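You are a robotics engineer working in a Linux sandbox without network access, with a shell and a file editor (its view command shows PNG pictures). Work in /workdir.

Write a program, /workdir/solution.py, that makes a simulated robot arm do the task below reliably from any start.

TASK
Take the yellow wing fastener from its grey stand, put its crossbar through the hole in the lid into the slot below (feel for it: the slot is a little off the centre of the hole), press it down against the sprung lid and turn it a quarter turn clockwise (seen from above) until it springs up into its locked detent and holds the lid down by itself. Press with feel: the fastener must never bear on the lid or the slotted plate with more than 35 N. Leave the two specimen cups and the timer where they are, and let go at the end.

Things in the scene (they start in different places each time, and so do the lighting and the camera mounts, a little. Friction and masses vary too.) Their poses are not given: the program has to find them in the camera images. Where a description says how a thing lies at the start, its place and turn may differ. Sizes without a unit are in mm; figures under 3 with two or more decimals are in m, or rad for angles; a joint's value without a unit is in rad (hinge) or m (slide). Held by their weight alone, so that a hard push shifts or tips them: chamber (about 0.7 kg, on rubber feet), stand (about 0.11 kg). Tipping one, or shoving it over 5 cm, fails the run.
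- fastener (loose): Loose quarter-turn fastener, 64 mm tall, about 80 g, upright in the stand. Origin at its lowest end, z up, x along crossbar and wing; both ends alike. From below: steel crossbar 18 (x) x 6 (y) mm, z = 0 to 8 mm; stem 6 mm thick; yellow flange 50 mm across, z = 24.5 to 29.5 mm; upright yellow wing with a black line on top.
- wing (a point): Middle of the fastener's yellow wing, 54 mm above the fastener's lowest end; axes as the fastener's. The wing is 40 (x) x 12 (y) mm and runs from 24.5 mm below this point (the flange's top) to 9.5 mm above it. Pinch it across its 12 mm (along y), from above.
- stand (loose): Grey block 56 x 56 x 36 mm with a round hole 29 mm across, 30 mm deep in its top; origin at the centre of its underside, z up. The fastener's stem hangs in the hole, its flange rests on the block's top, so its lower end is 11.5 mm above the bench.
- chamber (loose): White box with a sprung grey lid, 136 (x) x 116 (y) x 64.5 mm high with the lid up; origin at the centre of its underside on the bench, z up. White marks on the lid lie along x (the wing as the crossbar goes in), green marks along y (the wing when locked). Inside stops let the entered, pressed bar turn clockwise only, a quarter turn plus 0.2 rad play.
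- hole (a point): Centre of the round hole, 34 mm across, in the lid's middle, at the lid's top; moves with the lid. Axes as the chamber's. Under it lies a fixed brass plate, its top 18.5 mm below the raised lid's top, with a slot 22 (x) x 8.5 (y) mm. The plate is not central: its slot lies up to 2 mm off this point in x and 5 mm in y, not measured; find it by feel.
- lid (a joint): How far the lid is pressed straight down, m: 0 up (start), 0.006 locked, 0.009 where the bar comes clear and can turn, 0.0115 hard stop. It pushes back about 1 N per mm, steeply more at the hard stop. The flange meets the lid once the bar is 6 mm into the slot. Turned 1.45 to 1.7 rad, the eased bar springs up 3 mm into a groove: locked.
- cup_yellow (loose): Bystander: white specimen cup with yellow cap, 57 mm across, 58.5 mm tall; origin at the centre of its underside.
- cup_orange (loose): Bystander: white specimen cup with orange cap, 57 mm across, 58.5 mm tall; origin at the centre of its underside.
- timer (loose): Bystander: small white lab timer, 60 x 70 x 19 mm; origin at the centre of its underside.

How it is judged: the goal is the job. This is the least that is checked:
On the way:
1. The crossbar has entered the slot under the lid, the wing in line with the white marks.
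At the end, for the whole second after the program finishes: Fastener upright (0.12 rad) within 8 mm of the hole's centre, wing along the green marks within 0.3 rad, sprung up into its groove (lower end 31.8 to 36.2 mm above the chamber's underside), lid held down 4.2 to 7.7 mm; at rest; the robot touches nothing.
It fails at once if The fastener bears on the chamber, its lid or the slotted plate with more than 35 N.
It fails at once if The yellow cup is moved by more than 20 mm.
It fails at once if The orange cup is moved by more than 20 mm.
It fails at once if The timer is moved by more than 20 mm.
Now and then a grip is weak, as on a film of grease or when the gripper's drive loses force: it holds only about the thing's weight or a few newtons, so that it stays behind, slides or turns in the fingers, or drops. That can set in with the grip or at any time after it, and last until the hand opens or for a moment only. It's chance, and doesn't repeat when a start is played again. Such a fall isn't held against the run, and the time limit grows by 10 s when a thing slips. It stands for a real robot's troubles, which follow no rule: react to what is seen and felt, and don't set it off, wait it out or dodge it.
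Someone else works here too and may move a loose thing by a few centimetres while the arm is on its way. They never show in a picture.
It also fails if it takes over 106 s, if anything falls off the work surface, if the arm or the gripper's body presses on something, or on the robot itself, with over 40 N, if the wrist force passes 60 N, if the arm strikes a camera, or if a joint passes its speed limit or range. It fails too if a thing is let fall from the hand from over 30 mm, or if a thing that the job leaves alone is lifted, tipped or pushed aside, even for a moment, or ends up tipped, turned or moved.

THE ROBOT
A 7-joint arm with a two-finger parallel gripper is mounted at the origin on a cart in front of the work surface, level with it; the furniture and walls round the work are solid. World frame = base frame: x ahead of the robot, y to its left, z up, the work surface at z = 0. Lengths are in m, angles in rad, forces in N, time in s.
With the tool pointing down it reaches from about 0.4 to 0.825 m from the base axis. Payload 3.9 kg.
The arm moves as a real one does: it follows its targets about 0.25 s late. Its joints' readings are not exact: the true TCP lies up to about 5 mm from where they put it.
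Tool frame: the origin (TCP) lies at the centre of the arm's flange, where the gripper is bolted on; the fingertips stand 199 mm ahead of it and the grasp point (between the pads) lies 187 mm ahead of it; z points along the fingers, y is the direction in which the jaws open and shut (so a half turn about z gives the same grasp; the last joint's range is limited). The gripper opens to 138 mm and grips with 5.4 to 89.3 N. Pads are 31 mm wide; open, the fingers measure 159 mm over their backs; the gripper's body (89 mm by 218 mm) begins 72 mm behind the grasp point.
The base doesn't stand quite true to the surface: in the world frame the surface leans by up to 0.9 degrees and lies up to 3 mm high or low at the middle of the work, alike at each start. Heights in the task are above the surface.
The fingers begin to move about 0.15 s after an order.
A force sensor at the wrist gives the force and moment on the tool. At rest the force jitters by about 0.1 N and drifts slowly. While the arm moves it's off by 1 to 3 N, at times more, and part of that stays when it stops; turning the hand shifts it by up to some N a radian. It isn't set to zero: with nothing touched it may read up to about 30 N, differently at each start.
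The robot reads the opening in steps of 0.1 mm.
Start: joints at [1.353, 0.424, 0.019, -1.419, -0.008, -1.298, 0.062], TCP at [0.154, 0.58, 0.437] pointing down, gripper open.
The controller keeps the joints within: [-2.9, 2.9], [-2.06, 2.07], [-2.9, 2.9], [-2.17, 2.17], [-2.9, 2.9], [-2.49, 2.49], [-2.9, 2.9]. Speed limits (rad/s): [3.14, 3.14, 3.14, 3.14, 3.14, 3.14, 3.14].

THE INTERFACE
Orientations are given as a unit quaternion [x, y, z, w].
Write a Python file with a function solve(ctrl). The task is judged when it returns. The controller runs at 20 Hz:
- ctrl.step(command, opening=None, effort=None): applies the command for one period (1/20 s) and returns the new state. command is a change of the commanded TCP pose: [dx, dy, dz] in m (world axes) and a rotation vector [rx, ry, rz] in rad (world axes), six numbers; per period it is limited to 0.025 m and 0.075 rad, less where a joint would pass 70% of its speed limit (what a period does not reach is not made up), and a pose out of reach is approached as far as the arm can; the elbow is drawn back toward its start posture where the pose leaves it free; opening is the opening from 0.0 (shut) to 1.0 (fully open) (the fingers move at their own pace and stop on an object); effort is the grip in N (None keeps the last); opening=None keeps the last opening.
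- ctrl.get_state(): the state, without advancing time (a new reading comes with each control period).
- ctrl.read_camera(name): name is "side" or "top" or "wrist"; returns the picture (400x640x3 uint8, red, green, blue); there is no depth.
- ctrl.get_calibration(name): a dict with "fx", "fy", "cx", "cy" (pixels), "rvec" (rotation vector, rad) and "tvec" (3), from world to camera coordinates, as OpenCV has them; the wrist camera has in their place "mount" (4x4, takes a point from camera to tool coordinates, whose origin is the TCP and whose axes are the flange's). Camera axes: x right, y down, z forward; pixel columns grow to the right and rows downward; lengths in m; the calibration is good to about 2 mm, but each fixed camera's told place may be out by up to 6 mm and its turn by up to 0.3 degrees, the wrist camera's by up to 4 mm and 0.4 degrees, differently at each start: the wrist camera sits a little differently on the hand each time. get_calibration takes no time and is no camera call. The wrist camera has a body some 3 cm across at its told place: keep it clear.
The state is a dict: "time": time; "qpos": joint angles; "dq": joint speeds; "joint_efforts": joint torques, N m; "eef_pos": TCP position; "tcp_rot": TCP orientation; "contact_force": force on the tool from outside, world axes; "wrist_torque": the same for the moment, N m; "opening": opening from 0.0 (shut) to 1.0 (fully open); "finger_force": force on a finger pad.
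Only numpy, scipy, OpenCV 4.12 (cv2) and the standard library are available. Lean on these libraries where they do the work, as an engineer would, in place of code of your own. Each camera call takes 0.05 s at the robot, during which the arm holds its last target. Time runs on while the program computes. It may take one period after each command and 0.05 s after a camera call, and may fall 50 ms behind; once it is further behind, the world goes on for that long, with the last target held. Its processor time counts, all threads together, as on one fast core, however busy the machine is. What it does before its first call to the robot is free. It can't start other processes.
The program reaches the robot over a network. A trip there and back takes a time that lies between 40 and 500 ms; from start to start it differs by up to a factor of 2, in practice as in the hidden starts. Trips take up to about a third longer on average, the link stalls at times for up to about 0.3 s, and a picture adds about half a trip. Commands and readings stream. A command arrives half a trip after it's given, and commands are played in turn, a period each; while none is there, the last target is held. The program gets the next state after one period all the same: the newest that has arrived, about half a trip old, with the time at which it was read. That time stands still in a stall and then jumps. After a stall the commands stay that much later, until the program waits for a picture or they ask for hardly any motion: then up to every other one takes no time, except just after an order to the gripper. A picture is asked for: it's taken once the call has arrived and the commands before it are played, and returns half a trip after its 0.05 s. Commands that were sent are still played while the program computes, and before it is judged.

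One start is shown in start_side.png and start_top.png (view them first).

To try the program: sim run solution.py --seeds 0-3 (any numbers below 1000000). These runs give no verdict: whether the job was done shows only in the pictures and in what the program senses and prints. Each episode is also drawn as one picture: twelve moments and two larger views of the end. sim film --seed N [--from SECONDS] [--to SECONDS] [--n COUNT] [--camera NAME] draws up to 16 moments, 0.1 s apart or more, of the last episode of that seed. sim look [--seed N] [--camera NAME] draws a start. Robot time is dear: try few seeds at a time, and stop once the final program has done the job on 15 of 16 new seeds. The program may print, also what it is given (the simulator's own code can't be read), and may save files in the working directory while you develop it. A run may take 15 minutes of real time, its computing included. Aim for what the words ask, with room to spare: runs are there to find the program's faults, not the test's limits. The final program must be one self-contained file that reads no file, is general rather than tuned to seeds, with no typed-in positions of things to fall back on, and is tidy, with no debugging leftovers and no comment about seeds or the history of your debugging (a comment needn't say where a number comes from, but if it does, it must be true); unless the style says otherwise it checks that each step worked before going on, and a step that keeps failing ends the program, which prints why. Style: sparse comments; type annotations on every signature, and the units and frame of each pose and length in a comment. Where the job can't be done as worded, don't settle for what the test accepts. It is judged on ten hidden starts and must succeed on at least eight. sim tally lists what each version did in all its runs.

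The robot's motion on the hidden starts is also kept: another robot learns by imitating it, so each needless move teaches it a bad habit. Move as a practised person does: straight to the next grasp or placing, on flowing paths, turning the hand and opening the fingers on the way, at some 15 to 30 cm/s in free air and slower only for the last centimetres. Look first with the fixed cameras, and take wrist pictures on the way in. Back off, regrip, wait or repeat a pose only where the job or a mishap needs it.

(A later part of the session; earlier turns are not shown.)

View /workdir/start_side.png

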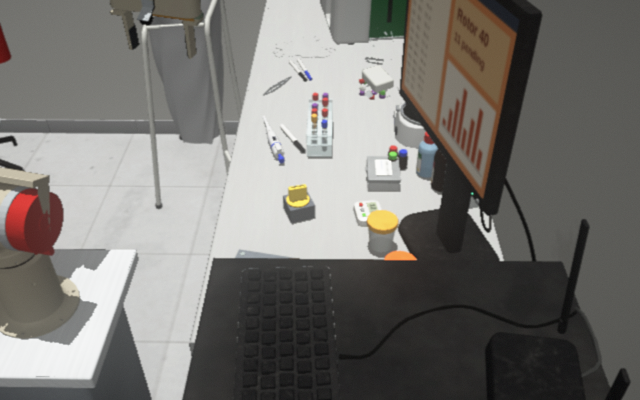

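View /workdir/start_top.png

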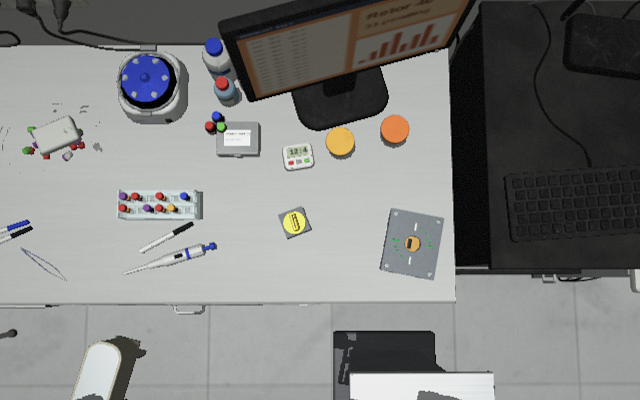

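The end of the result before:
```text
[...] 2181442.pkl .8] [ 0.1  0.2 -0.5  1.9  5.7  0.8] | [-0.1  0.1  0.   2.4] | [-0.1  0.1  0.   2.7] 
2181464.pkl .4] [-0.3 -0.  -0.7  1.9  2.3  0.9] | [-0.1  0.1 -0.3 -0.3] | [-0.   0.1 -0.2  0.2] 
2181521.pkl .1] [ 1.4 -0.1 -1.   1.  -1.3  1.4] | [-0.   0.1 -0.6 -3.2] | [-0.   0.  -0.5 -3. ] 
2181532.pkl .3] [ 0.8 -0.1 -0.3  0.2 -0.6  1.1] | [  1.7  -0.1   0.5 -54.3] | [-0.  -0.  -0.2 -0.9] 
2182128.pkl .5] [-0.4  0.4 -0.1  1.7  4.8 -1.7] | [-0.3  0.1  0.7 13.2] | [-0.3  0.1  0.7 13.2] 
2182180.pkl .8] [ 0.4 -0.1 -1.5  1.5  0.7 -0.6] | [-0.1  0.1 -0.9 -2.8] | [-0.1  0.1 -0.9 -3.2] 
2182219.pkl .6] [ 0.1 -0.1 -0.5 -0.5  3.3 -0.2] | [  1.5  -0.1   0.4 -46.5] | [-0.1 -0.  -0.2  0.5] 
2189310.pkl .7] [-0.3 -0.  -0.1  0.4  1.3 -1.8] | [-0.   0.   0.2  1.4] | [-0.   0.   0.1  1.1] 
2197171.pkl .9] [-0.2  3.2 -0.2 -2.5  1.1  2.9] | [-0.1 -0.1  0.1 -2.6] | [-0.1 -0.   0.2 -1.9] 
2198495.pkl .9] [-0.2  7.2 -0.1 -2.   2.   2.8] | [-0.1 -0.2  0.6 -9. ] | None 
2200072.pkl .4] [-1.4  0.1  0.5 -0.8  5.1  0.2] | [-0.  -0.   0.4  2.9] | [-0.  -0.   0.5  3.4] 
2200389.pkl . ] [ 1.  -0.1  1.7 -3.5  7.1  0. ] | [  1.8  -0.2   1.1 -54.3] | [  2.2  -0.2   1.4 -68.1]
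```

```bash
cd /workdir && wc -l solution.py && sed -n 1,560p solution.py
```

```bash
cd /workdir && sed -n 560,1100p solution.py
```

```text
1087 solution.py
"""Take the wing fastener from its stand and lock it into the chamber.

Lengths are in m, angles in rad, forces in N. Poses are 4x4 matrices. "World" is the base frame as the
joint readings give it; "tool", "fastener" and "hole" are the frames of the task description.
"""
from dataclasses import dataclass
from typing import Any, Callable, Iterable, Iterator

import cv2
import numpy as np
from scipy.interpolate import BPoly, make_interp_spline
from scipy.optimize import least_squares, minimize
from scipy.spatial.transform import Rotation

Array = np.ndarray
Vector = Iterable[float]
cv2.setNumThreads(1)

PERIOD = 0.05  # s
UP = np.array([0.0, 0.0, 1.0])

# Robot
START_TCP, START_YAW = (0.1542, 0.5799, 0.4373), 1.310  # first commanded pose, world, m and rad
FULL_OPENING = 0.138  # m
FINGERTIP = 0.199  # tool z, m
PAD_X, PAD_Z, PAD_THICKNESS = 0.014, (0.1485, 0.197), 0.0026  # visible black pad, tool frame, m

# Fastener frame, m
FLANGE_RADIUS, FLANGE_BOTTOM, FLANGE_TOP = 0.025, 0.0245, 0.0295
WING_X, WING_Y, WING_TOP = 0.020, 0.006, 0.0635  # half sizes, top
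RIM_RADIUS, RIM_Z = 0.0244, (0.025, 0.029)  # the flange's outline as it shows in pictures
LINE_X, LINE_Y = 0.0149, 0.0008  # half sizes of the black line
FLANGE_MIDDLE = (FLANGE_BOTTOM + FLANGE_TOP) / 2
REST_TILTS = (0.84, 2.1)  # rad from upright, lying wing up and wing down
ON_STAND = 0.0115  # lower end above the bench
STAND_HALF = 0.036  # the stand's half size, allowing for its turn

# Hole frame (lid up), m
LID_TOP, LID_X, LID_Y = 0.0645, 0.068, 0.058  # above the bench; half sizes
PLATE_DEPTH, PLATE_THICKNESS = 0.0185, 0.007
SLOT_X, SLOT_Y = 0.011, 0.00425  # half sizes
SLOT_RANGE = np.array([0.002, 0.005])  # the slot's largest offset in x, y
LID_LOCKED, LID_STOP = 0.006, 0.0115  # lid travel
LID_SPRING = 1000.0  # N/m
LID_MET = 0.006  # the bar's depth in the slot when the flange meets the lid
MARKS = 0.037 * np.exp(-1j * np.radians([18, 36, 54, 72, 90, 198, 216, 234, 252, 270]))  # green marks, x + iy
DOT_RADII, BAR_X, BAR_Y = (0.0014, 0.0018, 0.0022, 0.0026), 0.002, 0.008  # green dots; green bars, half sizes

# Handling
GRIP = 50.0  # N
PLAY = 0.03  # m, by which the jaws open wider than the wing
FLANGE_GAP = 0.066  # m, jaw gap for the flange
ROOM = 0.103  # m, from hole to bench end, for the hand's long side to clear the tall desk there
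TIP_GAP = 0.004  # m, fingertips above the flange
PRESS = 13.0  # N, a little more than the lid's spring gives at its stop
LEAD = 0.0025  # m, most that the target may run below the arm while feeling
FAST, NEAR = 0.28, 0.12  # m/s
TURN_RATE = 1.25  # rad/s
RAMP = 0.45  # s, to speed up or slow down
ATTEMPTS = 9


class Mishap(Exception):
    """A step did not work."""


# ---------------------------------------------------------------- geometry

def pose(p: Vector = (0, 0, 0), rotvec: Vector = (0, 0, 0)) -> Array:
    """Pose from a position (m) and a rotation vector (rad), both in the parent frame."""
    t = np.eye(4)
    t[:3, :3] = cv2.Rodrigues(np.array(rotvec, float))[0]
    t[:3, 3] = p
    return t


def upright(p: Vector, yaw: float) -> Array:
    """Pose at p (m), turned by yaw (rad) about the parent frame's z."""
    return pose(p, (0, 0, yaw))


def at_height(t: Array, z: float) -> Array:
    """Pose t (world, m) moved straight up or down to height z (m)."""
    return pose((z - t[2, 3]) * UP) @ t


def inv(t: Array) -> Array:
    return np.linalg.inv(t)


def apply(t: Array, points: Array) -> Array:
    return points @ t[:3, :3].T + t[:3, 3]


def yaw_of(t: Array) -> float:
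    return heading_of(t[:, 0])


def tilt_of(t: Array) -> float:
    """Angle (rad) between a pose's z and the vertical."""
    return float(np.arccos(np.clip(t[2, 2], -1, 1)))


def heading_of(v: Array) -> float:
    """Direction (rad) of a vector seen from above."""
    return float(np.arctan2(v[1], v[0]))


def nearest_half_turn(yaw: float, to: float) -> float:
    return to + (yaw - to + np.pi / 2) % np.pi - np.pi / 2


def rotvec_between(a: Array, b: Array) -> Array:
    """Rotation (rad, parent frame) that turns pose a into pose b."""
    return Rotation.from_matrix(b[:3, :3] @ a[:3, :3].T).as_rotvec()


def blend(a: Array, b: Array, share: float) -> Array:
    t = pose(rotvec=share * rotvec_between(a, b)) @ a
    t[:3, 3] = a[:3, 3] + share * (b[:3, 3] - a[:3, 3])
    return t


def box(xs: Vector, ys: Vector, zs: Vector) -> Array:
    return np.array([(x, y, z) for x in xs for y in ys for z in zs])


FLIP = pose(rotvec=(np.pi, 0, 0))
HELD = pose((0, 0, FINGERTIP + TIP_GAP + FLANGE_TOP)) @ FLIP  # fastener in the tool frame, as gripped
SET_BACK = pose((-0.01, 0, 0)) @ HELD  # the same, gripped off centre to keep the hand away from the desk
ENDWISE = SET_BACK @ upright((0, 0, 0), -np.pi / 2)  # the same, gripped by the wing's ends
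WING = box((-WING_X, WING_X), (-WING_Y, WING_Y), (FLANGE_TOP, WING_TOP))  # corners, fastener frame, m
FLANGE = np.array([(RIM_RADIUS * np.cos(a), RIM_RADIUS * np.sin(a), z)  # fastener frame, m
                   for a in np.arange(24) * np.pi / 12 for z in (FLANGE_BOTTOM, FLANGE_TOP)])
STEM = box((-0.002, 0.002), (-0.002, 0.002), (0, FLANGE_BOTTOM))  # corners, fastener frame, m
CROSSBAR = box((-0.009, 0.009), (-0.003, 0.003), (0, 0.008))  # corners, fastener frame, m
PALM = box((-0.02, 0.0165), (-0.11, 0.11), (0.08, 0.113))  # corners, tool frame, m
FINGER_PARTS = (  # pad, blade and foot: corners in the tool frame with the jaws shut, m
    box((-0.015, 0.015), (0, 0.003), PAD_Z),
    np.r_[box((-0.0155, 0.0155), (0.002, 0.011), (FINGERTIP,)), box((-0.016, 0.016), (0.002, 0.0135), (0.121,))],
    box((-0.016, 0.016), (0.002, 0.07), (0.11, 0.123)))


# ---------------------------------------------------------------- vision

class View:
    """A picture with its camera's pose (world, m); for the wrist camera also the tool's."""

    def __init__(self, image: Array, calib: dict, camera: Array, tool: Array | None = None) -> None:
        self.k = np.array([[calib["fx"], 0, calib["cx"]], [0, calib["fy"], calib["cy"]], [0, 0, 1]])
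        self.camera, self.tool = camera, tool
        self.r, self.g, self.b = cv2.split(image.astype(np.float32))
        self.yellow = (self.r + self.g) / 2 - self.b
        self.hidden = np.zeros(image.shape[:2], np.uint8)

    def project(self, points: Array) -> Array:
        """World points (m) to pixels."""
        q = (points - self.camera[:3, 3]) @ self.camera[:3, :3] @ self.k.T
        return q[..., :2] / q[..., 2:]

    def on_plane(self, pixels: Array, z: float) -> Array:
        """Pixels to world points (m) at height z."""
        rays = np.c_[pixels, np.ones(len(pixels))] @ inv(self.k).T @ self.camera[:3, :3].T
        return self.camera[:3, 3] + rays * ((z - self.camera[2, 3]) / rays[:, 2:])

    def cover(self, mask: Array, corners: Array, value: int = 1) -> Array:
        """Paint the outline of a convex body (world corners, m) into mask."""
        hull = cv2.convexHull(np.round(self.project(corners) * 8).astype(np.int32))
        return cv2.fillConvexPoly(mask, hull, value, shift=3)

    def hide_hand(self, gap: float) -> None:
        """Mark the pixels that the gripper covers when its jaws are gap (m) apart."""
        for side in (-1, 1):
            for part in FINGER_PARTS:
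                self.cover(self.hidden, apply(self.tool, (part + (0, gap / 2, 0)) * (1, side, 1)))
        self.cover(self.hidden, apply(self.tool, PALM))


def sample(image: Array, pixels: Array, interpolation: int = cv2.INTER_LINEAR) -> Array:
    grid = np.atleast_3d(pixels).reshape(len(pixels), -1, 2).astype(np.float32)
    return cv2.remap(image, grid, None, interpolation, borderMode=cv2.BORDER_REPLICATE).reshape(pixels.shape[:-1])


@dataclass
class Outline:
    """Points on a thing's edges (its own frame, m), the edges' directions, and the way the picture gets brighter."""
    points: Array
    along: Array
    rising: Array

    def __add__(self, other: "Outline") -> "Outline":
        return Outline(np.r_[self.points, other.points], np.r_[self.along, other.along],
                       np.r_[self.rising, other.rising])

    def __getitem__(self, keep: Array) -> "Outline":
        return Outline(self.points[keep], self.along[keep], self.rising[keep])

    def in_view(self, view: View, t: Array) -> tuple[Array, Array]:
        """Pixels and unit normals of the edges when the thing has pose t (world, m)."""
        pixels = view.project(apply(t, self.points))
        normals = (view.project(apply(t, self.points + 1e-4 * self.along)) - pixels)[:, ::-1] * (1, -1)
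        rising = view.project(apply(t, self.points + 1e-4 * self.rising)) - pixels
        normals *= np.where((normals * rising).sum(1) < 0, -1, 1)[:, None]
        return pixels, normals / np.linalg.norm(normals, axis=1, keepdims=True)


def segment(a: Vector, b: Vector, rising: Vector, count: int) -> Outline:
    start, end = np.array(a, float), np.array(b, float)
    return Outline(np.linspace(start, end, count + 2)[1:-1], np.tile(end - start, (count, 1)),
                   np.tile(np.array(rising, float), (count, 1)))


def circle(centre: Vector, radius: float, count: int) -> Outline:
    """A level circle that is brighter inside."""
    angles = np.arange(count) * 2 * np.pi / count
    out = np.c_[np.cos(angles), np.sin(angles), np.zeros(count)]
    return Outline(np.array(centre) + radius * out, np.cross(UP, out), -out)


def rectangle(centre: Vector, x: float, y: float, counts: tuple[int, int]) -> Outline:
    """A level rectangle of half sizes x, y (m) that is brighter outside; counts are points per x and y side."""
    sides = [segment((-x, s * y, 0), (x, s * y, 0), (0, s, 0), counts[0])
             + segment((s * x, -y, 0), (s * x, y, 0), (s, 0, 0), counts[1]) for s in (-1, 1)]
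    outline = sides[0] + sides[1]
    outline.points += np.array(centre)
    return outline


def fit(view: View, image: Array, outline_at: Callable[[Array], Outline], guess: Array, spread: Vector,
        reaches: Vector) -> tuple[Array, float]:
    """Pull a thing's outline onto the edges in image. Returns its pose (world, m) and the share of edges found.

    spread is how far the guess may be off (its own frame: 3 in m, 3 in rad); reaches are search ranges in pixels.
    """
    spread, x, found = np.array(spread, float), np.zeros(6), 0.0

    def placed(x: Array) -> Array:
        return guess @ pose(x[:3] * spread[:3], x[3:] * spread[3:])

    for reach in reaches:
        outline = outline_at(placed(x))
        if len(outline.points):
            outline = outline[sample(view.hidden, outline.in_view(view, placed(x))[0], cv2.INTER_NEAREST) == 0]
        if len(outline.points) < 12:
            return guess, 0.0
        pixels, normals = outline.in_view(view, placed(x))
        steps = np.arange(-reach - 1, reach + 1.1, 0.5)
        profile = sample(image, pixels[:, None] + normals[:, None] * steps[:, None], cv2.INTER_CUBIC)
        slope = profile[:, 2:] - profile[:, :-2]
        peak, rows = slope[:, 1:-1].argmax(1) + 1, np.arange(len(slope))
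        before, top, after = slope[rows, peak - 1], slope[rows, peak], slope[rows, peak + 1]
        offsets = steps[peak + 1] + np.clip((before - after) / np.minimum(before - 2 * top + after, -1e-6), -2, 2) / 4
        edges = pixels + normals * offsets[:, None]
        strong = top > max(0.15 * np.percentile(top, 75), 4.0)

        def misses(x: Array) -> Array:
            return ((view.project(apply(placed(x), outline.points)) - edges) * normals).sum(1)[strong]

        def residuals(x: Array) -> Array:
            miss, scale = misses(x), reach / 5
            return np.r_[np.sign(miss) * scale * np.sqrt(np.log1p((miss / scale) ** 2)) / 0.4, x]

        x = least_squares(residuals, x, method="lm", xtol=1e-2, ftol=1e-3, max_nfev=60).x
        found = np.count_nonzero(np.abs(misses(x)) < 0.8) / len(pixels)
    return placed(x), found


def best_match(view: View, image: Array, outline: Outline, guess: Array, variants: list[Array]) -> Array:
    """The variant of guess (world poses, m) whose outline lies on the most contrast."""
    poses, normals = np.array(variants), outline.in_view(view, guess)[1]
    pixels = view.project(outline.points @ poses[:, :3, :3].transpose(0, 2, 1) + poses[:, None, :3, 3])
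    rise = sample(image, pixels + 2 * normals) - sample(image, pixels - 2 * normals)
    return poses[(np.minimum(rise, 40) * (sample(view.hidden, pixels, cv2.INTER_NEAREST) == 0)).sum(1).argmax()]


def true_camera(view: View, gap: float) -> Array | None:
    """The wrist camera's pose (world, m), corrected by where the pads appear with the jaws gap (m) apart."""
    (root, tip), x, inner, outer = PAD_Z, PAD_X, gap / 2, gap / 2 + PAD_THICKNESS
    pads = (segment((x, -inner, tip), (-x, -inner, tip), (0, 1, 0), 10)
            + segment((-x, -inner, tip), (-x, -inner, tip - 0.02), (0, 1, 0), 10))
    for side in (-1, 1):
        pads += segment((x, side * outer, tip), (x, side * outer, root), (0, side, 0), 14)
        pads += segment((x, side * outer, root), (0.005, side * outer, root), (0, side, 0), 8)
        pads += segment((x, side * (inner + 0.001), tip), (x, side * (outer - 0.0005), tip), (1, 0, 0), 3)
    image = 60 * np.log(view.r + 20)
    shifts = np.linspace(-0.005, 0.005, 9)
    guess = best_match(view, image, pads, view.tool, [view.tool @ pose(shift) for shift in box(shifts, shifts, (0,))])
    seen, found = fit(view, image, lambda t: pads, guess, [0.0025] * 3 + [0.004] * 3, (5, 2))
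    return view.tool @ inv(seen) @ view.camera if found > 0.55 else None


def spot_hole(view: View, z: float, yaw_hint: float) -> Array | None:
    """Rough pose (world, m) of the hole on a lid at height z (m), from the pattern of green marks."""
    green = view.g - (view.r + view.b) / 2
    mask = (green > 0.1 * view.g + 4) & (view.g > view.r + 8) & (view.g > view.b + 4)
    _, _, stats, centres = cv2.connectedComponentsWithStats(mask.astype(np.uint8))
    areas = stats[1:, cv2.CC_STAT_AREA] * ((view.camera[2, 3] - z) / view.k[0, 0]) ** 2
    small = areas < 2e-4
    blobs, areas = view.on_plane(centres[1:][small], z)[:, :2] @ (1, 1j), areas[small]
    spans, model_spans = blobs[:, None] - blobs, MARKS[:, None] - MARKS
    alike = np.abs(np.abs(spans)[..., None, None] / (np.abs(model_spans) + 1e-9) - 1) < 0.07
    i, j, a, b = np.nonzero(alike & (np.abs(model_spans) > 0.04) & (np.arange(10) < 5)[:, None])
    if not len(i):
        return None
    turns = spans[i, j] / model_spans[a, b]
    origins = blobs[i] - turns * MARKS[a]
    distances = np.abs((origins[:, None] + turns[:, None] * MARKS)[..., None] - blobs)
    matched = distances.min(2) < 0.003
    sizes = np.sqrt(areas[distances.argmin(2)] * np.tile([*np.pi * np.square(DOT_RADII), 4 * BAR_X * BAR_Y], 2))
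    best = (sizes * matched * (1 - 50 * distances.min(2))).sum(1).argmax()
    if matched[best].sum() < 5:
        return None
    return upright((origins[best].real, origins[best].imag, z), nearest_half_turn(np.angle(turns[best]), yaw_hint))


def spot_bench_end(view: View, hole: Array) -> float:
    """World y (m) at which the light bench ends and the dark desk begins, to the right of the hole (world pose, m)."""
    xs, ys = hole[0, 3] + np.linspace(0, 0.3, 21), hole[1, 3] - np.arange(0.04, 0.4, 0.001)
    brightness = np.median(sample(view.g, view.project(box(xs, ys, (0,)).reshape(len(xs), -1, 3))), axis=0)
    return float(ys[3 + (brightness[:-6] - brightness[6:]).argmax()])


def measure_hole(view: View, z: float, yaw_hint: float) -> Array | None:
    """Pose (world, m) of the hole in a wrist picture; z (m) is the lid's expected height."""
    guess = spot_hole(view, z, yaw_hint)
    if guess is None:
        return None
    parts = []
    for index, mark in enumerate(MARKS):
        centre = (mark.real, mark.imag, 0)
        if index % 5 < 4:
            parts.append(circle(centre, DOT_RADII[index % 5], 8))
        else:
            parts.append(rectangle(centre, BAR_X, BAR_Y, (3, 8)))
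            parts[-1].rising *= -1
    marks = sum(parts[1:], parts[0])
    green = view.g - (view.r + view.b) / 2
    hole, found = fit(view, green, lambda t: marks, guess, (0.005, 0.005, 0.01, 0.008, 0.008, 0.05), (4, 2))
    return hole if found > 0.55 else None


def measure_slot(view: View, hole: Array) -> Array | None:
    """Centre of the slot's mouth (hole frame, m), if it shows through the hole."""
    eye = apply(inv(hole), view.camera[:3, 3])

    def mouth(t: Array) -> Outline:
        centre = (inv(hole) @ t)[:3, 3]
        outline = rectangle((0, 0, 0), SLOT_X, SLOT_Y, (14, 6))
        far_wall = ((outline.points + centre - eye) * outline.rising).sum(1) > 0
        outline.points[far_wall, 2] -= PLATE_THICKNESS
        rays = outline.points + centre - eye
        at_lid = eye + rays * (-eye[2] / rays[:, 2:])
        return outline[np.linalg.norm(at_lid[:, :2], axis=1) < 0.0155]

    image = view.r - view.b
    inside = box(np.linspace(-0.01, 0.01, 9), np.linspace(-0.0035, 0.0035, 5), (0,))
    centres = box(np.arange(-0.003, 0.0031, 0.001), np.arange(-0.006, 0.0061, 0.001), (-PLATE_DEPTH,))
    brass = sample(image, view.project(apply(hole, centres[:, None] + inside))).mean(1)
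    guess = hole @ pose(centres[brass.argmin()])
    slot, found = fit(view, image, mouth, guess, (0.002, 0.002, 1e-5, 1e-5, 1e-5, 1e-5), (4, 2))
    centre = (inv(hole) @ slot)[:3, 3]
    return centre if found > 0.55 and np.all(np.abs(centre[:2]) < SLOT_RANGE + 0.001) else None


def yellow_blobs(view: View, z: float, paleness: float) -> list[Array]:
    """Masks of the yellow patches of about the fastener's size at height z (m); paleness bounds blue over green."""
    pixel = (view.camera[2, 3] - z) / view.k[0, 0]  # m
    mask = (view.b < paleness * view.g) & (view.g > 0.64 * view.r) & (view.g < 1.1 * view.r) & (view.yellow > 25)
    mask = cv2.morphologyEx(mask.astype(np.uint8), cv2.MORPH_CLOSE, np.ones((2 * int(0.002 / pixel) + 3,) * 2))
    _, labels, stats, _ = cv2.connectedComponentsWithStats(mask)
    areas = stats[:, cv2.CC_STAT_AREA] * pixel ** 2  # m^2
    smallest = 0.0013 if view.tool is None else 0.0006  # the fingers may hide part of it
    return [labels == label for label in np.flatnonzero((areas > smallest) & (areas < 0.0032))]


def spot_fastener(view: View, expected: Array, within: float) -> Array | None:
    """Rough pose of the upright fastener within this distance of the expected one (world, m), by its black line."""
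    top = expected[2, 3] + WING_TOP
    pixel = (view.camera[2, 3] - top) / view.k[0, 0]  # m
    groove = cv2.morphologyEx(view.r, cv2.MORPH_BLACKHAT, np.ones((2 * int(0.0015 / pixel) + 3,) * 2))
    yaws = yaw_of(expected) + np.radians(np.arange(-90, 90, 3))
    lines = np.c_[np.cos(yaws), np.sin(yaws), 0 * yaws][:, None] * np.linspace(-LINE_X, LINE_X, 15)[:, None]
    best, best_score = None, 0.15
    for blob in yellow_blobs(view, top, 0.7):
        darkness = groove / (groove + view.r + 1) * cv2.erode(blob.astype(np.uint8), np.ones((3, 3)))
        rows, cols = np.nonzero(darkness > max(0.5 * darkness.max(), 0.1))
        if len(rows) < 6:
            continue
        centres = view.on_plane(np.c_[cols, rows][::len(rows) // 80 + 1], top)
        scores = sample(darkness, view.project(centres[:, None, None] + lines)).mean(2)
        i, j = np.unravel_index(scores.argmax(), scores.shape)
        if scores[i, j] > best_score and np.linalg.norm(centres[i, :2] - expected[:2, 3]) < within:
            best, best_score = upright(centres[i] - WING_TOP * UP, yaws[j]), scores[i, j]
    return best


def fastener_outline(view: View, t: Array) -> Outline:
    """The flange's rim and the black line as the camera sees them with the fastener at pose t (world, m)."""
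    rim = circle((0, 0, RIM_Z[1]), RIM_RADIUS, 90)
    eye = apply(inv(t), view.camera[:3, 3])
    rim.points[((rim.points - eye) * rim.rising).sum(1) > 0, 2] = RIM_Z[0]
    wing = view.cover(np.zeros_like(view.hidden), apply(t, WING * (1.05, 1.2, 1)))
    rim = rim[sample(wing, view.project(apply(t, rim.points)), cv2.INTER_NEAREST) == 0]
    return rim + rectangle((0, 0, WING_TOP), LINE_X, LINE_Y, (12, 3))


def measure_fastener(view: View, guess: Array, spread: Vector) -> tuple[Array, float]:
    """Refine a pose (world, m) of the fastener; spread is about the middle of its wing, as for fit."""
    pivot = pose((0, 0, 0.045))

    def outline(t: Array) -> Outline:
        edges = fastener_outline(view, t @ inv(pivot))
        edges.points -= pivot[:3, 3]
        return edges

    seen, found = fit(view, view.yellow, outline, guess @ pivot, spread, (6, 3, 2))
    return seen @ inv(pivot), found


def measure_standing(view: View, expected: Array) -> tuple[Array | None, bool]:
    """Pose of the upright or leaning fastener near the expected one (world, m), and whether it is exact."""
    guess = spot_fastener(view, expected, 0.07)
    if guess is None:
        return None, False
    seen, found = measure_fastener(view, guess, (0.005, 0.005, 0.01, 0.01, 0.01, 0.1))
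    if found < 0.85:
        sight = apply(inv(guess), view.camera[:3, 3]) - WING_TOP * UP
        tops = [(dx, 0, WING_TOP) + dz * sight / sight[2] for dx in np.arange(-3, 4) * 0.002 for dz in (-0.01, 0, 0.01)]
        leans = np.linspace(-0.32, 0.32, 11)
        variants = [guess @ pose(top, lean) @ pose(-WING_TOP * UP) for lean in box(leans, leans, (0,)) for top in tops]
        seen = best_match(view, view.yellow, fastener_outline(view, guess), guess, variants)
        seen, found = measure_fastener(view, seen, (0.005, 0.005, 0.015, 0.1, 0.1, 0.1))
    return (seen, True) if found > 0.75 and tilt_of(seen) < 0.45 else (guess, False)


def measure_held(view: View, expected: Array) -> Array | None:
    """Pose of the gripped fastener (tool frame, m), which may have slid or swung from the expected one."""
    guess = view.tool @ expected
    endwise = abs(expected[1, 0]) > 0.7
    axes = [1, 0, 2, 4, 3, 5] if endwise else list(range(6))  # from the tool's axes to the fastener's
    twist = 0.03 if endwise else 0.004
    loose = np.array([0.004, 0.0007, 0.008, 0.003, 0.1, twist])[axes]
    tight = np.array([0.002, 0.0007, 0.0006, 0.002, 0.005, twist])[axes]
    # The wing's top stands in front of the far pad.
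    top = box((-0.02, 0.025), (-(WING_X if endwise else WING_Y), 0), (expected[2, 3] - WING_TOP,))
    view.cover(view.cover(view.hidden, apply(view.tool, top), 0), apply(view.tool, PALM))
    seen, found = measure_fastener(view, guess, loose)
    if found < 0.9:
        slips = box(np.linspace(-0.012, 0.012, 25), np.linspace(-0.4, 0.4, 17), np.linspace(-0.024, 0, 5))
        shifts = [np.array([dx, 0, WING_TOP + dz, 0, swing, 0])[axes] for dx, swing, dz in slips]
        variants = [guess @ pose(shift[:3], shift[3:]) @ pose(-WING_TOP * UP) for shift in shifts]
        retry = measure_fastener(view, best_match(view, view.yellow, fastener_outline(view, guess), guess, variants),
                                 loose)
        seen, found = max((seen, found), retry, key=lambda result: result[1])
    change = inv(guess) @ seen
    if found > 0.75 and abs(change[2, 3]) < 0.003 and tilt_of(change) < 0.06:
        x, y, _ = apply(change, FLANGE_TOP * UP)
        seen, found = measure_fastener(view, guess @ pose((x, y, 0)), tight)
    return inv(view.tool) @ seen if found > 0.75 else None


def lying(x: float, y: float, heading: float, tilt: float, floor: float) -> Array:
    """Pose (world, m) of the fastener with its flange at x, y, tilted toward heading, resting at height floor."""
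    t = upright((x, y, 0), heading + np.pi / 2) @ pose(rotvec=(tilt, 0, 0)) @ pose(-FLANGE_MIDDLE * UP)
    return pose((floor - apply(t, np.r_[FLANGE, WING, CROSSBAR])[:, 2].min()) * UP) @ t


def measure_fallen(view: View, hole: Array) -> Array | None:
    """Pose (world, m) of the fastener lying on the bench or the lid, from its yellow silhouette."""
    lid = view.cover(np.zeros_like(view.hidden), apply(hole, box((-LID_X, LID_X), (-LID_Y, LID_Y), (0,))))
    fallen, least = None, 0.2
    for blob in yellow_blobs(view, hole[2, 3], 0.35):
        blob = (blob & (view.hidden == 0)).astype(np.uint8)
        blob = cv2.dilate(blob, cv2.getStructuringElement(cv2.MORPH_CROSS, (3, 3)))
        x0, y0, width, height = cv2.boundingRect(blob)
        if blob.sum() < 300 or min(x0, y0, blob.shape[1] - x0 - width) < 2:
            continue
        window = np.s_[max(y0 - 30, 0):y0 + height + 30, max(x0 - 30, 0):x0 + width + 30]
        middle = np.argwhere(blob).mean(0)[None, ::-1]
        on_lid = lid[blob > 0].mean() > 0.4
        hidden = (view.hidden if on_lid else view.hidden | lid)[window] > blob[window]
        floor = hole[2, 3] - (0.0 if on_lid else LID_TOP)
        x, y, _ = view.on_plane(middle, floor + 0.022)[0]

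        def placed(p: Array) -> Array:
            return lying(x + 0.02 * p[0], y + 0.02 * p[1], p[2], p[3], floor)

        def drawn(p: Array) -> Array:
            t = placed(p)
            mask = view.cover(view.cover(np.zeros_like(blob), apply(t, FLANGE)), apply(t, WING))
            if apply(inv(t), view.camera[:3, 3])[2] < FLANGE_BOTTOM:
                view.cover(view.cover(mask, apply(t, STEM), 0), apply(t, CROSSBAR), 0)
            return mask[window] > 0

        def centred(heading: float, tilt: float) -> Array:
            p = np.array([0, 0, heading, tilt])
            pixel = middle + (np.argwhere(blob[window]).mean(0) - np.argwhere(drawn(p)).mean(0))[::-1]
            p[:2] = (view.on_plane(pixel, floor + 0.022)[0, :2] - (x, y)) / 0.02
            return p

        def misfit(p: Array) -> float:
            wrong = (drawn(p) != blob[window]) * np.where(hidden, 0.1, 1.0)
            return wrong.sum() / np.count_nonzero(blob[window]) + np.square(p[3] - REST_TILTS).min()

        starts = sorted((centred(heading, tilt) for heading in np.arange(30) * np.pi / 15 for tilt in REST_TILTS),
                        key=misfit)[:4]
        best = min((minimize(misfit, start, method="Nelder-Mead",
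                             options={"initial_simplex": start + 0.1 * np.eye(5, 4), "maxfev": 100})
                    for start in starts), key=lambda result: result.fun)
        if best.fun < least and np.count_nonzero(blob) > 0.6 * np.count_nonzero(drawn(best.x)):
            fallen, least = placed(best.x), best.fun
    return fallen


# ---------------------------------------------------------------- robot

class Robot:
    """Streams tool targets (world, m) to the controller and reads its sensors."""

    def __init__(self, ctrl: Any) -> None:
        self.ctrl = ctrl
        self.state = ctrl.get_state()
        self.target = upright(START_TCP, START_YAW) @ FLIP
        self.wrist = ctrl.get_calibration("wrist")
        self.mount: Array | None = None  # camera in the tool frame (m), once corrected
        self.gap_target = FULL_OPENING  # m
        self.force_zero = np.zeros(3)
        self.trace: list[tuple[float, float]] = []  # tool's world z (m) and push (N) since the last tare

    @property
    def tool(self) -> Array:
        """Tool pose as read (world, m)."""
        return pose(self.state["eef_pos"], Rotation.from_quat(self.state["tcp_rot"]).as_rotvec())

    @property
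    def gap(self) -> float:
        """Distance between the pads, m."""
        return self.state["opening"] * FULL_OPENING

    @property
    def push(self) -> float:
        """Upward force on the tool since the last tare, N."""
        return float((self.state["contact_force"] - self.force_zero)[2])

    @property
    def grips_firmly(self) -> bool:
        return self.state["finger_force"] > 0.6 * GRIP

    def tare(self) -> None:
        self.force_zero, self.trace = np.array(self.state["contact_force"]), []

    def give(self, rise: float) -> float:
        """How far the tool went down (m) while the push last grew by rise (N)."""
        return next((z for z, push in reversed(self.trace) if push < self.push - rise), np.inf) - self.tool[2, 3]

    def step(self, target: Array, gap: float | None = None) -> None:
        """Send the tool target (world, m) and jaw gap (m) for one period."""
        command = np.r_[target[:3, 3] - self.target[:3, 3], rotvec_between(self.target, target)]
        self.state = self.ctrl.step(command, None if gap is None else gap / FULL_OPENING, GRIP)
        self.target, self.gap_target = target, self.gap_target if gap is None else gap
```

```text
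        self.target, self.gap_target = target, self.gap_target if gap is None else gap
        self.trace.append((self.state["eef_pos"][2], self.push))

    def wait(self, done: Callable[[], bool], seconds: float, gap: float | None = None) -> bool:
        for _ in range(round(seconds / PERIOD)):
            if done():
                return True
            self.step(self.target, gap)
        return done()

    def settle(self, within: float) -> None:
        """Wait in free air until the hand stays within this distance (m) of its target, or as near as it can reach."""
        misses = []

        def calm() -> bool:
            off = (self.tool @ HELD - self.target @ HELD)[:3, 3]
            misses.append(np.linalg.norm(np.r_[off, 0.05 * rotvec_between(self.tool, self.target)]))
            return len(misses) > 2 and max(misses[-3:-1]) < 2 * within and misses[-1] < within

        if not self.wait(calm, 2.0):
            self.target = self.tool

    def path(self, frame: Array, goal: Array, speed: float, via: Iterable[Array] = (), run_up: float = RAMP,
             turn_rate: float = TURN_RATE) -> Iterator[Array]:
        """Tool targets that bring a frame (tool frame, m) to goal on a curve drawn toward the via poses (world, m)."""
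        start = self.target @ frame
        knots = np.array([np.r_[t[:3, 3], rotvec_between(start, t)] for t in (start, *via, goal)])
        curve = BPoly(knots[:, None], [0, 1])(np.linspace(0, 1, 100))
        steps = np.linalg.norm(np.diff(curve, axis=0).reshape(-1, 2, 3), axis=2) / (speed, turn_rate)
        clock = np.r_[0, np.cumsum(steps.max(1) + 1e-9)]  # s, at full speed
        cruise = max(clock[-1], 0.2)
        ramps = np.array([run_up, RAMP]) * min(1.0, 2 * cruise / (run_up + RAMP))  # s
        duration = cruise + ramps.sum() / 2
        times = np.linspace(0, duration, int(np.ceil(duration / PERIOD)) + 1)[1:-1]
        pace = np.sin(np.pi / 2 * np.minimum(np.minimum(times / ramps[0], times[::-1] / ramps[1]), 1)) ** 2
        for point in make_interp_spline(clock, curve, k=1)(np.cumsum(pace) / pace.sum() * clock[-1]):
            t = pose(rotvec=point[3:]) @ start
            t[:3, 3] = point[:3]
            yield t @ inv(frame)

    def move(self, frame: Array, goal: Array, speed: float, via: Iterable[Array] = (), gap: float | None = None,
             watch: Callable[[], None] | None = None, run_up: float = RAMP) -> None:
        """Follow a path (see there) with the jaws at gap (m), calling watch after each period."""
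        for target in self.path(frame, goal, speed, via, run_up):
            self.step(target, gap)
            if watch:
                watch()

    def shift(self, dz: float, gap: float | None = None) -> None:
        """Raise the target by dz (m) for one period."""
        self.step(pose(dz * UP) @ self.target, gap)

    def feel_down(self, done: Callable[[], bool], floor: float, free: Callable[[], float] = lambda: 0.0) -> bool:
        """Lower the tool until done, at most to floor (world z, m).

        The target runs only LEAD, or the known free way (m), below the arm: that bounds the force whatever the delay.
        """
        for _ in range(round(10.0 / PERIOD)):
            if done() or self.tool[2, 3] < floor:
                break
            self.shift(np.clip(self.tool[2, 3] - max(LEAD, free()) - self.target[2, 3], -0.0008, 0))
        return done()

    def unload(self) -> None:
        """Rise until the tool is clear of what it pressed on."""
        start = self.tool[2, 3]
        while self.tool[2, 3] < start + 0.001 and self.target[2, 3] < start + 0.012:
            self.shift(np.clip(start + 0.005 - self.target[2, 3], 0.0004, 0.015))

    def top_view(self) -> View:
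        calib = self.ctrl.get_calibration("top")
        image = self.ctrl.read_camera("top")
        self.state = self.ctrl.get_state()
        return View(image, calib, inv(pose(calib["tvec"], calib["rvec"])))

    def wrist_view(self) -> View:
        before = self.tool
        image = self.ctrl.read_camera("wrist")
        self.state = self.ctrl.get_state()
        tool = blend(before, self.tool, 0.6)
        view = View(image, self.wrist, tool @ (self.wrist["mount"] if self.mount is None else self.mount), tool)
        if self.mount is None:
            camera = true_camera(view, self.gap)
            if camera is None:
                raise Mishap("the pads cannot be made out in the wrist picture")
            view.camera, self.mount = camera, inv(tool) @ camera
        view.hide_hand(self.gap)
        return view


# ---------------------------------------------------------------- the job

class Job:
    def __init__(self, robot: Robot) -> None:
        """Look first: find the fastener and the chamber with the top camera."""
        self.robot = robot
        for _ in range(3):
            view = robot.top_view()
            fastener, hole = spot_fastener(view, pose(ON_STAND * UP), np.inf), spot_hole(view, LID_TOP, 0.0)
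            if fastener is not None and hole is not None:
                break
        else:
            raise Mishap(f"the top camera does not show the {'chamber' if hole is None else 'fastener'}")
        self.fastener, self.hole = fastener, hole  # world, m; the hole with the lid up
        self.stand = fastener  # the fastener on its stand, world, m
        self.bench_end = spot_bench_end(view, hole)  # world y, m
        self.grasp = HELD  # fastener in the tool frame as it is meant to be held, m
        self.held = HELD  # and as it is held
        self.slot = np.array([0, 0, -PLATE_DEPTH])  # hole frame, m
        self.dropped = False  # whether the fastener may have fallen over
        self.lying = False  # whether it is known to lie on its side

    def run(self) -> None:
        for _ in range(ATTEMPTS):
            try:
                view = None if self.lying else self.look_at_fastener()
                if view is None:
                    self.right_fallen()
                    continue
                seated = self.is_seated()
                if seated and self.is_locked(view):
                    print("The fastener is locked.")
                    return
                self.grip()
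                if not seated:
                    self.carry()
                    self.insert()
                self.press()
                self.turn()
                self.let_go(self.width() + PLAY)
            except Mishap as mishap:
                print(f"Mishap at {self.robot.state['time']:.1f} s: {mishap}.")
                self.recover()
        raise Mishap(f"the fastener is still not locked after {ATTEMPTS} attempts")

    # -- checks

    def depth(self) -> float:
        """How far the held fastener's lower end is below the plate's top, m."""
        return -PLATE_DEPTH - (inv(self.hole) @ self.robot.tool @ self.held)[2, 3]

    def tool_height(self, depth: float) -> float:
        """World z (m) of the tool when the held fastener is at this depth (m)."""
        return self.robot.tool[2, 3] + self.depth() - depth

    def width(self) -> float:
        """The wing's size between the jaws, m."""
        return 2 * (WING_X if self.grasp is ENDWISE else WING_Y)

    def is_cramped(self) -> bool:
        return self.hole[1, 3] - self.bench_end < ROOM

    def is_seated(self) -> bool:
        """Whether the crossbar is down through the slot."""
        p = apply(inv(self.hole), self.fastener[:3, 3])
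        return bool(np.linalg.norm(p[:2]) < 0.03 and -0.04 < p[2] < -PLATE_DEPTH - 0.003)

    def is_locked(self, view: View) -> bool:
        lid = measure_hole(view, self.hole[2, 3] - LID_LOCKED, yaw_of(self.hole))
        if lid is None:
            lid = at_height(self.hole, self.fastener[2, 3] + FLANGE_BOTTOM)
        travel = self.hole[2, 3] - lid[2, 3]
        skew = nearest_half_turn(yaw_of(self.fastener) - yaw_of(lid) + np.pi / 2, 0.0)
        self.hole = at_height(lid, self.hole[2, 3])
        print(f"The lid is held down {1000 * travel:.1f} mm, the wing is {skew:+.2f} rad off the green marks.")
        return abs(travel - LID_LOCKED) < 0.0018 and abs(skew) < 0.2

    def check_grip(self) -> None:
        if self.robot.gap < WING_Y:
            raise Mishap("the fastener slipped out of the fingers")

    def check_firm(self) -> None:
        if not self.robot.grips_firmly:
            raise Mishap("the grip is weak")

    def check_clear(self) -> None:
        if self.robot.push > 10.0:
            raise Mishap("the way down is blocked")

    # -- steps

    def hover(self, frame: Array, goal: Array, gap: float) -> View:
        """Bring a frame of the empty hand (tool frame, m) to goal (world, m), jaws at least gap (m) apart, and look."""
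        robot = self.robot
        here = robot.target @ frame
        if here[2, 3] < goal[2, 3] - 0.02:
            robot.move(frame, goal, FAST, [at_height(here, goal[2, 3])] * 3, max(gap, robot.gap_target))
        else:
            robot.move(frame, goal, FAST, gap=gap)
        robot.settle(0.003)
        return robot.wrist_view()

    def choose_grasp(self) -> None:
        """Pinch the wing across, unless that would swing the hand's long side into the desk beside the chamber."""
        yaw = yaw_of(self.fastener)
        if not self.is_cramped():
            self.grasp = HELD
        elif self.is_seated() and abs(nearest_half_turn(yaw, 0.0)) > np.pi / 4 - 0.12:
            self.grasp, yaw = SET_BACK, nearest_half_turn(yaw, np.pi / 2)
        else:
            self.grasp, yaw = ENDWISE, nearest_half_turn(yaw, 0.0)
        self.fastener = self.fastener @ upright((0, 0, 0), yaw - yaw_of(self.fastener))

    def look_at_fastener(self) -> View | None:
        """Measure the standing fastener from just above, following it if it has been moved; None if it is not there."""
        far = False
        for _ in range(4):
            self.choose_grasp()
            back, height = (0.05, 0.13) if far else (0.015, 0.062) if self.grasp is HELD else (0.0, 0.075)
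            goal = upright(self.fastener[:3, 3] + height * UP, yaw_of(self.fastener))
            view = self.hover(pose((back, 0, 0)) @ self.grasp, goal, self.width() + PLAY)
            seen, exact = measure_standing(view, self.fastener)
            if not exact and (far or self.dropped):
                return None
            if seen is not None:
                shift, self.fastener = np.linalg.norm((seen - self.fastener)[:2, 3]), seen
                if exact and not far and shift < 0.035:
                    self.dropped = False
                    return view
            far = seen is None
        return None

    def grip(self) -> None:
        robot, goal, width = self.robot, self.fastener, self.width()
        robot.tare()
        robot.move(self.grasp, goal, NEAR, [goal @ pose(0.055 * UP)] * 2, width + PLAY, self.check_clear)
        robot.settle(0.004)
        robot.step(robot.target, gap=0.0)
        if np.linalg.norm((goal - self.hole)[:2, 3]) > LID_X:
            self.stand = upright(goal[:3, 3], yaw_of(goal))
            self.follow_chamber()
        robot.wait(lambda: robot.grips_firmly or robot.gap < width + 0.0005, 1.5)
        x, _, z = (inv(robot.tool) @ goal)[:3, 3]
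        self.held = self.grasp.copy()
        self.held[:3, 3] = x, 0, z
        robot.wait(lambda: robot.grips_firmly and abs(robot.gap - width) < 0.004, 0.3)
        if abs(robot.gap - width) > 0.004:
            raise Mishap("the jaws missed the wing")

    def follow_chamber(self) -> None:
        """See with the top camera, while the jaws close, whether the chamber has been moved."""
        seen = spot_hole(self.robot.top_view(), LID_TOP, yaw_of(self.hole))
        if seen is not None and np.linalg.norm((seen - self.hole)[:2, 3]) > 0.015:
            self.hole = at_height(seen, self.hole[2, 3])

    def carry(self) -> None:
        """Lift the fastener and bring it just short of the hole; there measure lid, slot and grip in one picture."""
        robot, far = self.robot, False
        picked_at = self.fastener[2, 3]

        def check_room() -> None:
            if self.is_cramped() and self.grasp is HELD:
                raise Mishap("the chamber now stands too near the desk for this grip")

        def watch() -> None:
            self.check_grip()
            if (robot.target @ self.held)[2, 3] < picked_at + 0.03 and robot.gap < self.width() + 0.001:
                self.check_firm()

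        for _ in range(4):
            check_room()
            back, height = (0.06, 0.08) if far else (0.033, 0.035) if self.grasp is HELD else (0.025, 0.05)
            goal = self.hole @ pose(height * UP - back * self.grasp[0, :3])
            here = robot.target @ self.held
            lift = [at_height(here, goal[2, 3])] * 3 if here[2, 3] < self.hole[2, 3] else []
            robot.move(self.held, goal, FAST, lift, watch=watch, run_up=1.1 if lift else RAMP)
            robot.settle(0.001)
            view = robot.wrist_view()
            self.check_grip()
            held = measure_held(view, self.held)
            if held is None:
                raise Mishap("the fastener cannot be made out in the fingers")
            self.held = held
            if tilt_of(FLIP @ held) > 0.15:
                raise Mishap("the fastener has swung in the fingers")
            hole = measure_hole(view, self.hole[2, 3], yaw_of(self.hole))
            if hole is not None:
                shift, slot = np.linalg.norm((hole - self.hole)[:2, 3]), measure_slot(view, hole)
                if shift < 0.015:  # not a move, but the top camera's error, which the bench end shares
                    self.bench_end += (hole - self.hole)[1, 3]
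                self.hole, self.slot = hole, self.slot if slot is None else slot
                if not far and shift < (0.012 if slot is None else 0.04):
                    check_room()
                    return
            far = hole is None
        raise Mishap("the chamber is not where it was")

    def insert(self) -> None:
        """Lower the crossbar at the slot; if it lands on the plate, feel for the slot round about."""
        robot, entered = self.robot, 0.0035  # depth that counts as in the slot, m
        spots = box(np.arange(-2, 3) * 0.003, np.arange(-6, 7) * 0.0018, (0,)) + self.slot
        spots = spots[np.all(np.abs(spots[:, :2]) < SLOT_RANGE + 0.003, axis=1)]
        spots = spots[np.argsort(np.linalg.norm((spots - self.slot) * (1.3, 1, 0), axis=1), kind="stable")]

        def watch() -> None:
            if robot.push > 5.0 and self.depth() < -0.01:
                raise Mishap("the fastener lands on the lid")

        robot.tare()
        for index, spot in enumerate(spots[:12]):
            goal = self.hole @ pose(spot + 0.002 * UP)
            if index == 0:
                robot.move(self.held, goal, 0.09, [goal @ pose((PLATE_DEPTH + 0.028) * UP)] * 3, watch=watch)
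            else:
                robot.move(self.held, goal, 0.03)
                robot.settle(0.0007)
            robot.feel_down(lambda: robot.push > 6.0 or self.depth() > entered, self.tool_height(2 * entered))
            self.check_grip()
            watch()
            on_plate = robot.push > 4.0 and robot.give(3.5) < 0.0018
            if not on_plate:
                self.slot = spot
                return
            robot.unload()
        raise Mishap("the crossbar does not find the slot")

    def press(self) -> None:
        """Press the lid down to its stop."""
        robot, stop = self.robot, self.tool_height(LID_MET + LID_STOP)
        slack = self.held[2, 3] - FINGERTIP - FLANGE_TOP  # how far the wing could slide up between the pads, m

        def free() -> float:
            """The way left to the stop (m), by sight or by the spring's force, whichever says less."""
            return min(robot.tool[2, 3] - stop, LID_STOP - robot.push / LID_SPRING)

        felt = robot.feel_down(lambda: robot.push > PRESS or not robot.grips_firmly, stop - slack - 0.006, free)
        self.check_firm()
        if not felt:
            raise Mishap("the lid's stop cannot be felt")
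        if robot.tool[2, 3] > stop + 0.004 and robot.give(PRESS - 3.0) < 0.005:
            raise Mishap("the fastener sticks before the lid is down")
        self.held = self.held @ pose((stop - robot.tool[2, 3]) * UP)

    def turn(self) -> None:
        """Turn the pressed fastener onto the green marks and ease it up into the groove."""
        robot = self.robot
        stop = robot.tool[2, 3]  # world z of the tool with the lid on its stop, m
        robot.shift(stop - 0.0006 - robot.target[2, 3])
        start = robot.target @ self.held

        angle = nearest_half_turn(yaw_of(self.hole) - np.pi / 2 - yaw_of(start), -np.pi / 4)
        limit = np.pi / 4 - yaw_of(robot.target) if self.is_cramped() else -np.pi
        goal = start @ upright(0.0015 * UP, max(angle, limit))
        goal[:2, 3] = apply(self.hole, self.slot)[:2]
        relief = 0.0  # m
        for target in robot.path(self.held, goal, NEAR, turn_rate=TURN_RATE if self.grasp is HELD else TURN_RATE / 2):
            relief = min(relief + np.clip(robot.push - 19.0, 0, 6) * 1e-4, 0.004)
            robot.step(pose(relief * UP) @ target)
            if np.linalg.norm(rotvec_between(start, robot.tool @ self.held)) < 0.3 and robot.push < 7.0:
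                raise Mishap("the lid has come up before the bar is under the plate")
            if robot.gap > self.width() + 0.004:
                raise Mishap("the wing pries the jaws open")
        # Ease off at once: as the turn ends the shoulder reverses, and its friction would bear down on the stop.
        while robot.target[2, 3] < stop + 0.005:
            robot.shift(0.001)
        while angle >= limit and robot.target[2, 3] < stop + 0.012:
            if robot.tool[2, 3] > stop + 0.003 or robot.push < 1.0:
                break
            robot.shift(0.0004)
        robot.wait(lambda: np.linalg.norm(rotvec_between(robot.tool, robot.target)) < 0.06, 0.5)
        self.fastener = robot.tool @ self.held

    def let_go(self, gap: float) -> None:
        """Open the jaws to gap (m)."""
        robot, clear = self.robot, min(self.robot.gap + 0.004, gap - 0.002)
        robot.step(robot.target, gap)
        if not robot.wait(lambda: robot.gap > clear, 2.0):
            raise Mishap("the jaws do not open")

    # -- mishaps

    def recover(self) -> None:
        """Leave the hand empty and clear, and self.fastener where the fastener most likely is."""
        robot = self.robot
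        now = robot.tool @ self.held
        at_hole, at_stand = (np.linalg.norm((now - place)[:2, 3]) for place in (self.hole, self.stand))
        gap = max(self.width() + PLAY, robot.gap + 0.015)
        if robot.push > 3.0 and robot.gap > WING_Y:
            robot.unload()
        if robot.gap_target > 0:
            robot.move(HELD, at_height(robot.target @ HELD, max(now[2, 3], self.hole[2, 3] + 0.01)), NEAR)
        elif robot.gap < WING_Y:
            self.dropped, self.lying = True, min(at_hole, at_stand) > 0.05
            self.fastener = self.hole @ pose(self.slot) if at_hole < at_stand else self.stand
        elif at_hole < 0.015 and self.depth() > 0.002:
            self.fastener = robot.tool @ self.held
            self.let_go(gap)
        elif at_stand < 0.01 and now[2, 3] < self.stand[2, 3] + 0.005:
            self.fastener = self.stand
            self.let_go(gap)
        else:
            self.put_on_stand(self.stand, 0.0, gap)

    def put_on_stand(self, goal: Array, clearance: float, gap: float) -> None:
        """Lower the held fastener to within clearance (m) of goal (world, m) on the stand; open to gap (m)."""
        robot = self.robot
        travel_height = self.hole[2, 3] + 0.04
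        here = robot.target @ self.held
        robot.move(self.held, at_height(goal, self.stand[2, 3] + FLANGE_BOTTOM + 0.02), FAST / 2,
                   [at_height(t, travel_height) for t in (here, here, here, goal, goal)], run_up=0.9)
        robot.settle(0.002)
        robot.tare()
        for offset in (0, 0), (0.006, 0), (-0.006, 0), (0, 0.006), (0, -0.006):
            robot.move(self.held, goal @ pose((*offset, FLANGE_BOTTOM + 0.005)), 0.05)
            floor = (pose(clearance * UP) @ goal @ inv(self.held))[2, 3]
            inside = floor - clearance + FLANGE_BOTTOM - 0.006  # tool's world z with the bar in the stand's hole, m
            robot.feel_down(lambda: robot.push > 4.0, floor,
                            lambda: robot.tool[2, 3] - floor - 0.003 if robot.tool[2, 3] < inside else 0.0)
            if robot.tool[2, 3] < inside:
                break
            robot.unload()
        self.fastener = upright(self.stand[:3, 3], nearest_half_turn(yaw_of(goal), yaw_of(self.stand)))
        self.dropped = True
        self.let_go(gap)

    def find_fallen(self) -> Array | None:
        """Search between stand and chamber. Returns the lying fastener's pose (world, m); None if it stands."""
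        x, y, _ = (self.stand[:3, 3] + self.hole[:3, 3]) / 2
        for back in (0.01, 0.09):
            view = self.hover(HELD, upright((x - back, y, self.hole[2, 3] + 0.1), 0.0), FULL_OPENING)
            hole = measure_hole(view, self.hole[2, 3], yaw_of(self.hole))
            if hole is not None:
                self.hole = upright(hole[:3, 3], yaw_of(hole))
            for place in self.stand, self.hole @ pose(self.slot):
                standing, exact = measure_standing(view, place)
                if exact:
                    self.fastener, self.lying = standing, False
                    return None
            fallen = measure_fallen(view, self.hole)
            if fallen is not None:
                self.lying = True
                return fallen
        raise Mishap("the fastener is nowhere to be seen")

    def pull_clear(self, fallen: Array) -> bool:
        """If the chamber or the stand leaves the fingers no room beside the flange, drag the fastener away from it."""
        robot, middle = self.robot, apply(fallen, (FLANGE_MIDDLE + 0.008) * UP)
        floor = apply(fallen, FLANGE)[:, 2].min()
        sideways = upright(apply(fallen, FLANGE_MIDDLE * UP), heading_of(fallen[:, 2]))
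        fingers = apply(sideways, box((-0.018, 0.018), (-0.048, -0.03, 0.03, 0.048), (0,)))
        stand = upright(self.stand[:3, 3], heading_of(middle - self.stand[:3, 3]))
        for block, half in (self.hole, np.array([LID_X, LID_Y])), (stand, np.full(2, STAND_HALF)):
            if floor > self.hole[2, 3] - 0.01 or not np.all(np.abs(apply(inv(block), fingers)[:, :2]) < half, 1).any():
                continue
            p = apply(inv(block), middle)
            axis = int((np.abs(p[:2]) - half).argmax())
            away = block[:3, axis] * np.sign(p[axis])
            spot = middle + away * max(0.0, half[axis] + 0.021 - abs(p[axis]))
            yaw = nearest_half_turn(heading_of(away), 0.0)
            goal = upright((*spot[:2], floor + 0.01 - TIP_GAP - FLANGE_TOP), yaw)
            robot.move(HELD, pose(0.09 * UP) @ goal, FAST, gap=FLANGE_GAP + 0.02)
            robot.settle(0.002)
            robot.tare()
            robot.move(HELD, goal, 0.05, watch=self.check_clear)
            robot.settle(0.002)
            robot.step(robot.target, gap=0.0)
            robot.wait(lambda: robot.grips_firmly, 1.5)
            robot.move(HELD, pose(0.035 * away + 0.003 * UP) @ goal, 0.06)
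            robot.settle(0.004)
            self.let_go(FLANGE_GAP + 0.02)
            return True
        return False

    def grip_flange(self, fallen: Array) -> Array:
        """Grip the lying fastener across its flange, from above. Returns its pose (world, m) as seen from close by."""
        robot = self.robot

        def grasp(t: Array) -> Array:
            """Where HELD is (world, m) when the fingertips reach 6 mm below the middle of the flange at pose t."""
            heading, bearing = heading_of(t[:, 2]), heading_of(t[:, 3])
            yaw = heading if np.cos(heading - bearing) > -0.6 else nearest_half_turn(heading, bearing)
            return upright(apply(t, FLANGE_MIDDLE * UP) - (0.006 + TIP_GAP + FLANGE_TOP) * UP, yaw)

        view = self.hover(HELD, grasp(fallen) @ pose((-0.035, 0, 0.09)), FULL_OPENING / 2)
        closer = measure_fallen(view, self.hole)
        fallen = fallen if closer is None else closer
        goal = grasp(fallen)
        goal = upright(goal[:3, 3], nearest_half_turn(yaw_of(goal), yaw_of(robot.target)))
        robot.tare()
        robot.move(HELD, goal, 0.06, [goal @ pose(0.09 * UP)] * 4, FLANGE_GAP, watch=self.check_clear)
        robot.settle(0.002)
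        robot.step(robot.target, gap=0.0)
        robot.wait(lambda: robot.grips_firmly, 1.5)
        if abs(robot.gap - 2 * FLANGE_RADIUS) > 0.005 or not robot.grips_firmly:
            self.let_go(FLANGE_GAP)
            raise Mishap("the jaws do not hold the fallen fastener's flange")
        self.held = inv(robot.tool) @ fallen
        return fallen

    def right_fallen(self) -> None:
        """Pick the fallen fastener up and turn it toward upright by leaning the hand between stand and chamber.

        Lying wing up it goes straight onto the stand; lying wing down it is first laid wing up on the lid.
        """
        robot, fallen = self.robot, self.find_fallen()
        if fallen is None or self.pull_clear(fallen):
            return
        fallen = self.grip_flange(fallen)
        wing_up = tilt_of(fallen) < np.mean(REST_TILTS)
        heading = heading_of((self.stand - self.hole)[:, 3] * (1 if wing_up else -1))

        # The turn is made in two halves, so that it goes the way the last joint's range allows.
        yaw = yaw_of(robot.target)
        turn = np.angle(np.exp(1j * (yaw + heading - heading_of(fallen[:, 2])))) - yaw
        high = at_height(fallen, self.hole[2, 3] + 0.065)
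        halfway = pose(rotvec=turn / 2 * UP) @ high
        halfway[:3, 3] = *(self.stand + self.hole)[:2, 3] / 2, high[2, 3]
        robot.move(self.held, halfway, FAST, [high] * 3, watch=self.check_grip, run_up=0.9)
        if wing_up:
            self.put_on_stand(upright(self.stand[:3, 3], heading + np.pi / 2), 0.013, FLANGE_GAP)
        else:
            side = 1 if np.linalg.norm(self.hole[:2, 3]) < 0.48 else -1
            x, y, _ = apply(self.hole, np.array([side * 0.038, 0, 0]))
            goal = lying(x, y, heading, REST_TILTS[0] + 0.08, self.hole[2, 3])
            robot.move(self.held, pose(0.01 * UP) @ goal, NEAR, [pose(0.08 * UP) @ goal] * 2, watch=self.check_grip)
            robot.settle(0.002)
            robot.tare()
            robot.feel_down(lambda: robot.push > 3.0, (goal @ inv(self.held))[2, 3] - 0.003)
            self.let_go(FLANGE_GAP)
        robot.move(HELD, pose(0.07 * UP) @ robot.target @ HELD, NEAR)
        self.lying = not wing_up


def solve(ctrl: Any) -> None:
    try:
        Job(Robot(ctrl)).run()
    except Mishap as mishap:
        print(f"Giving up: {mishap}.")
```

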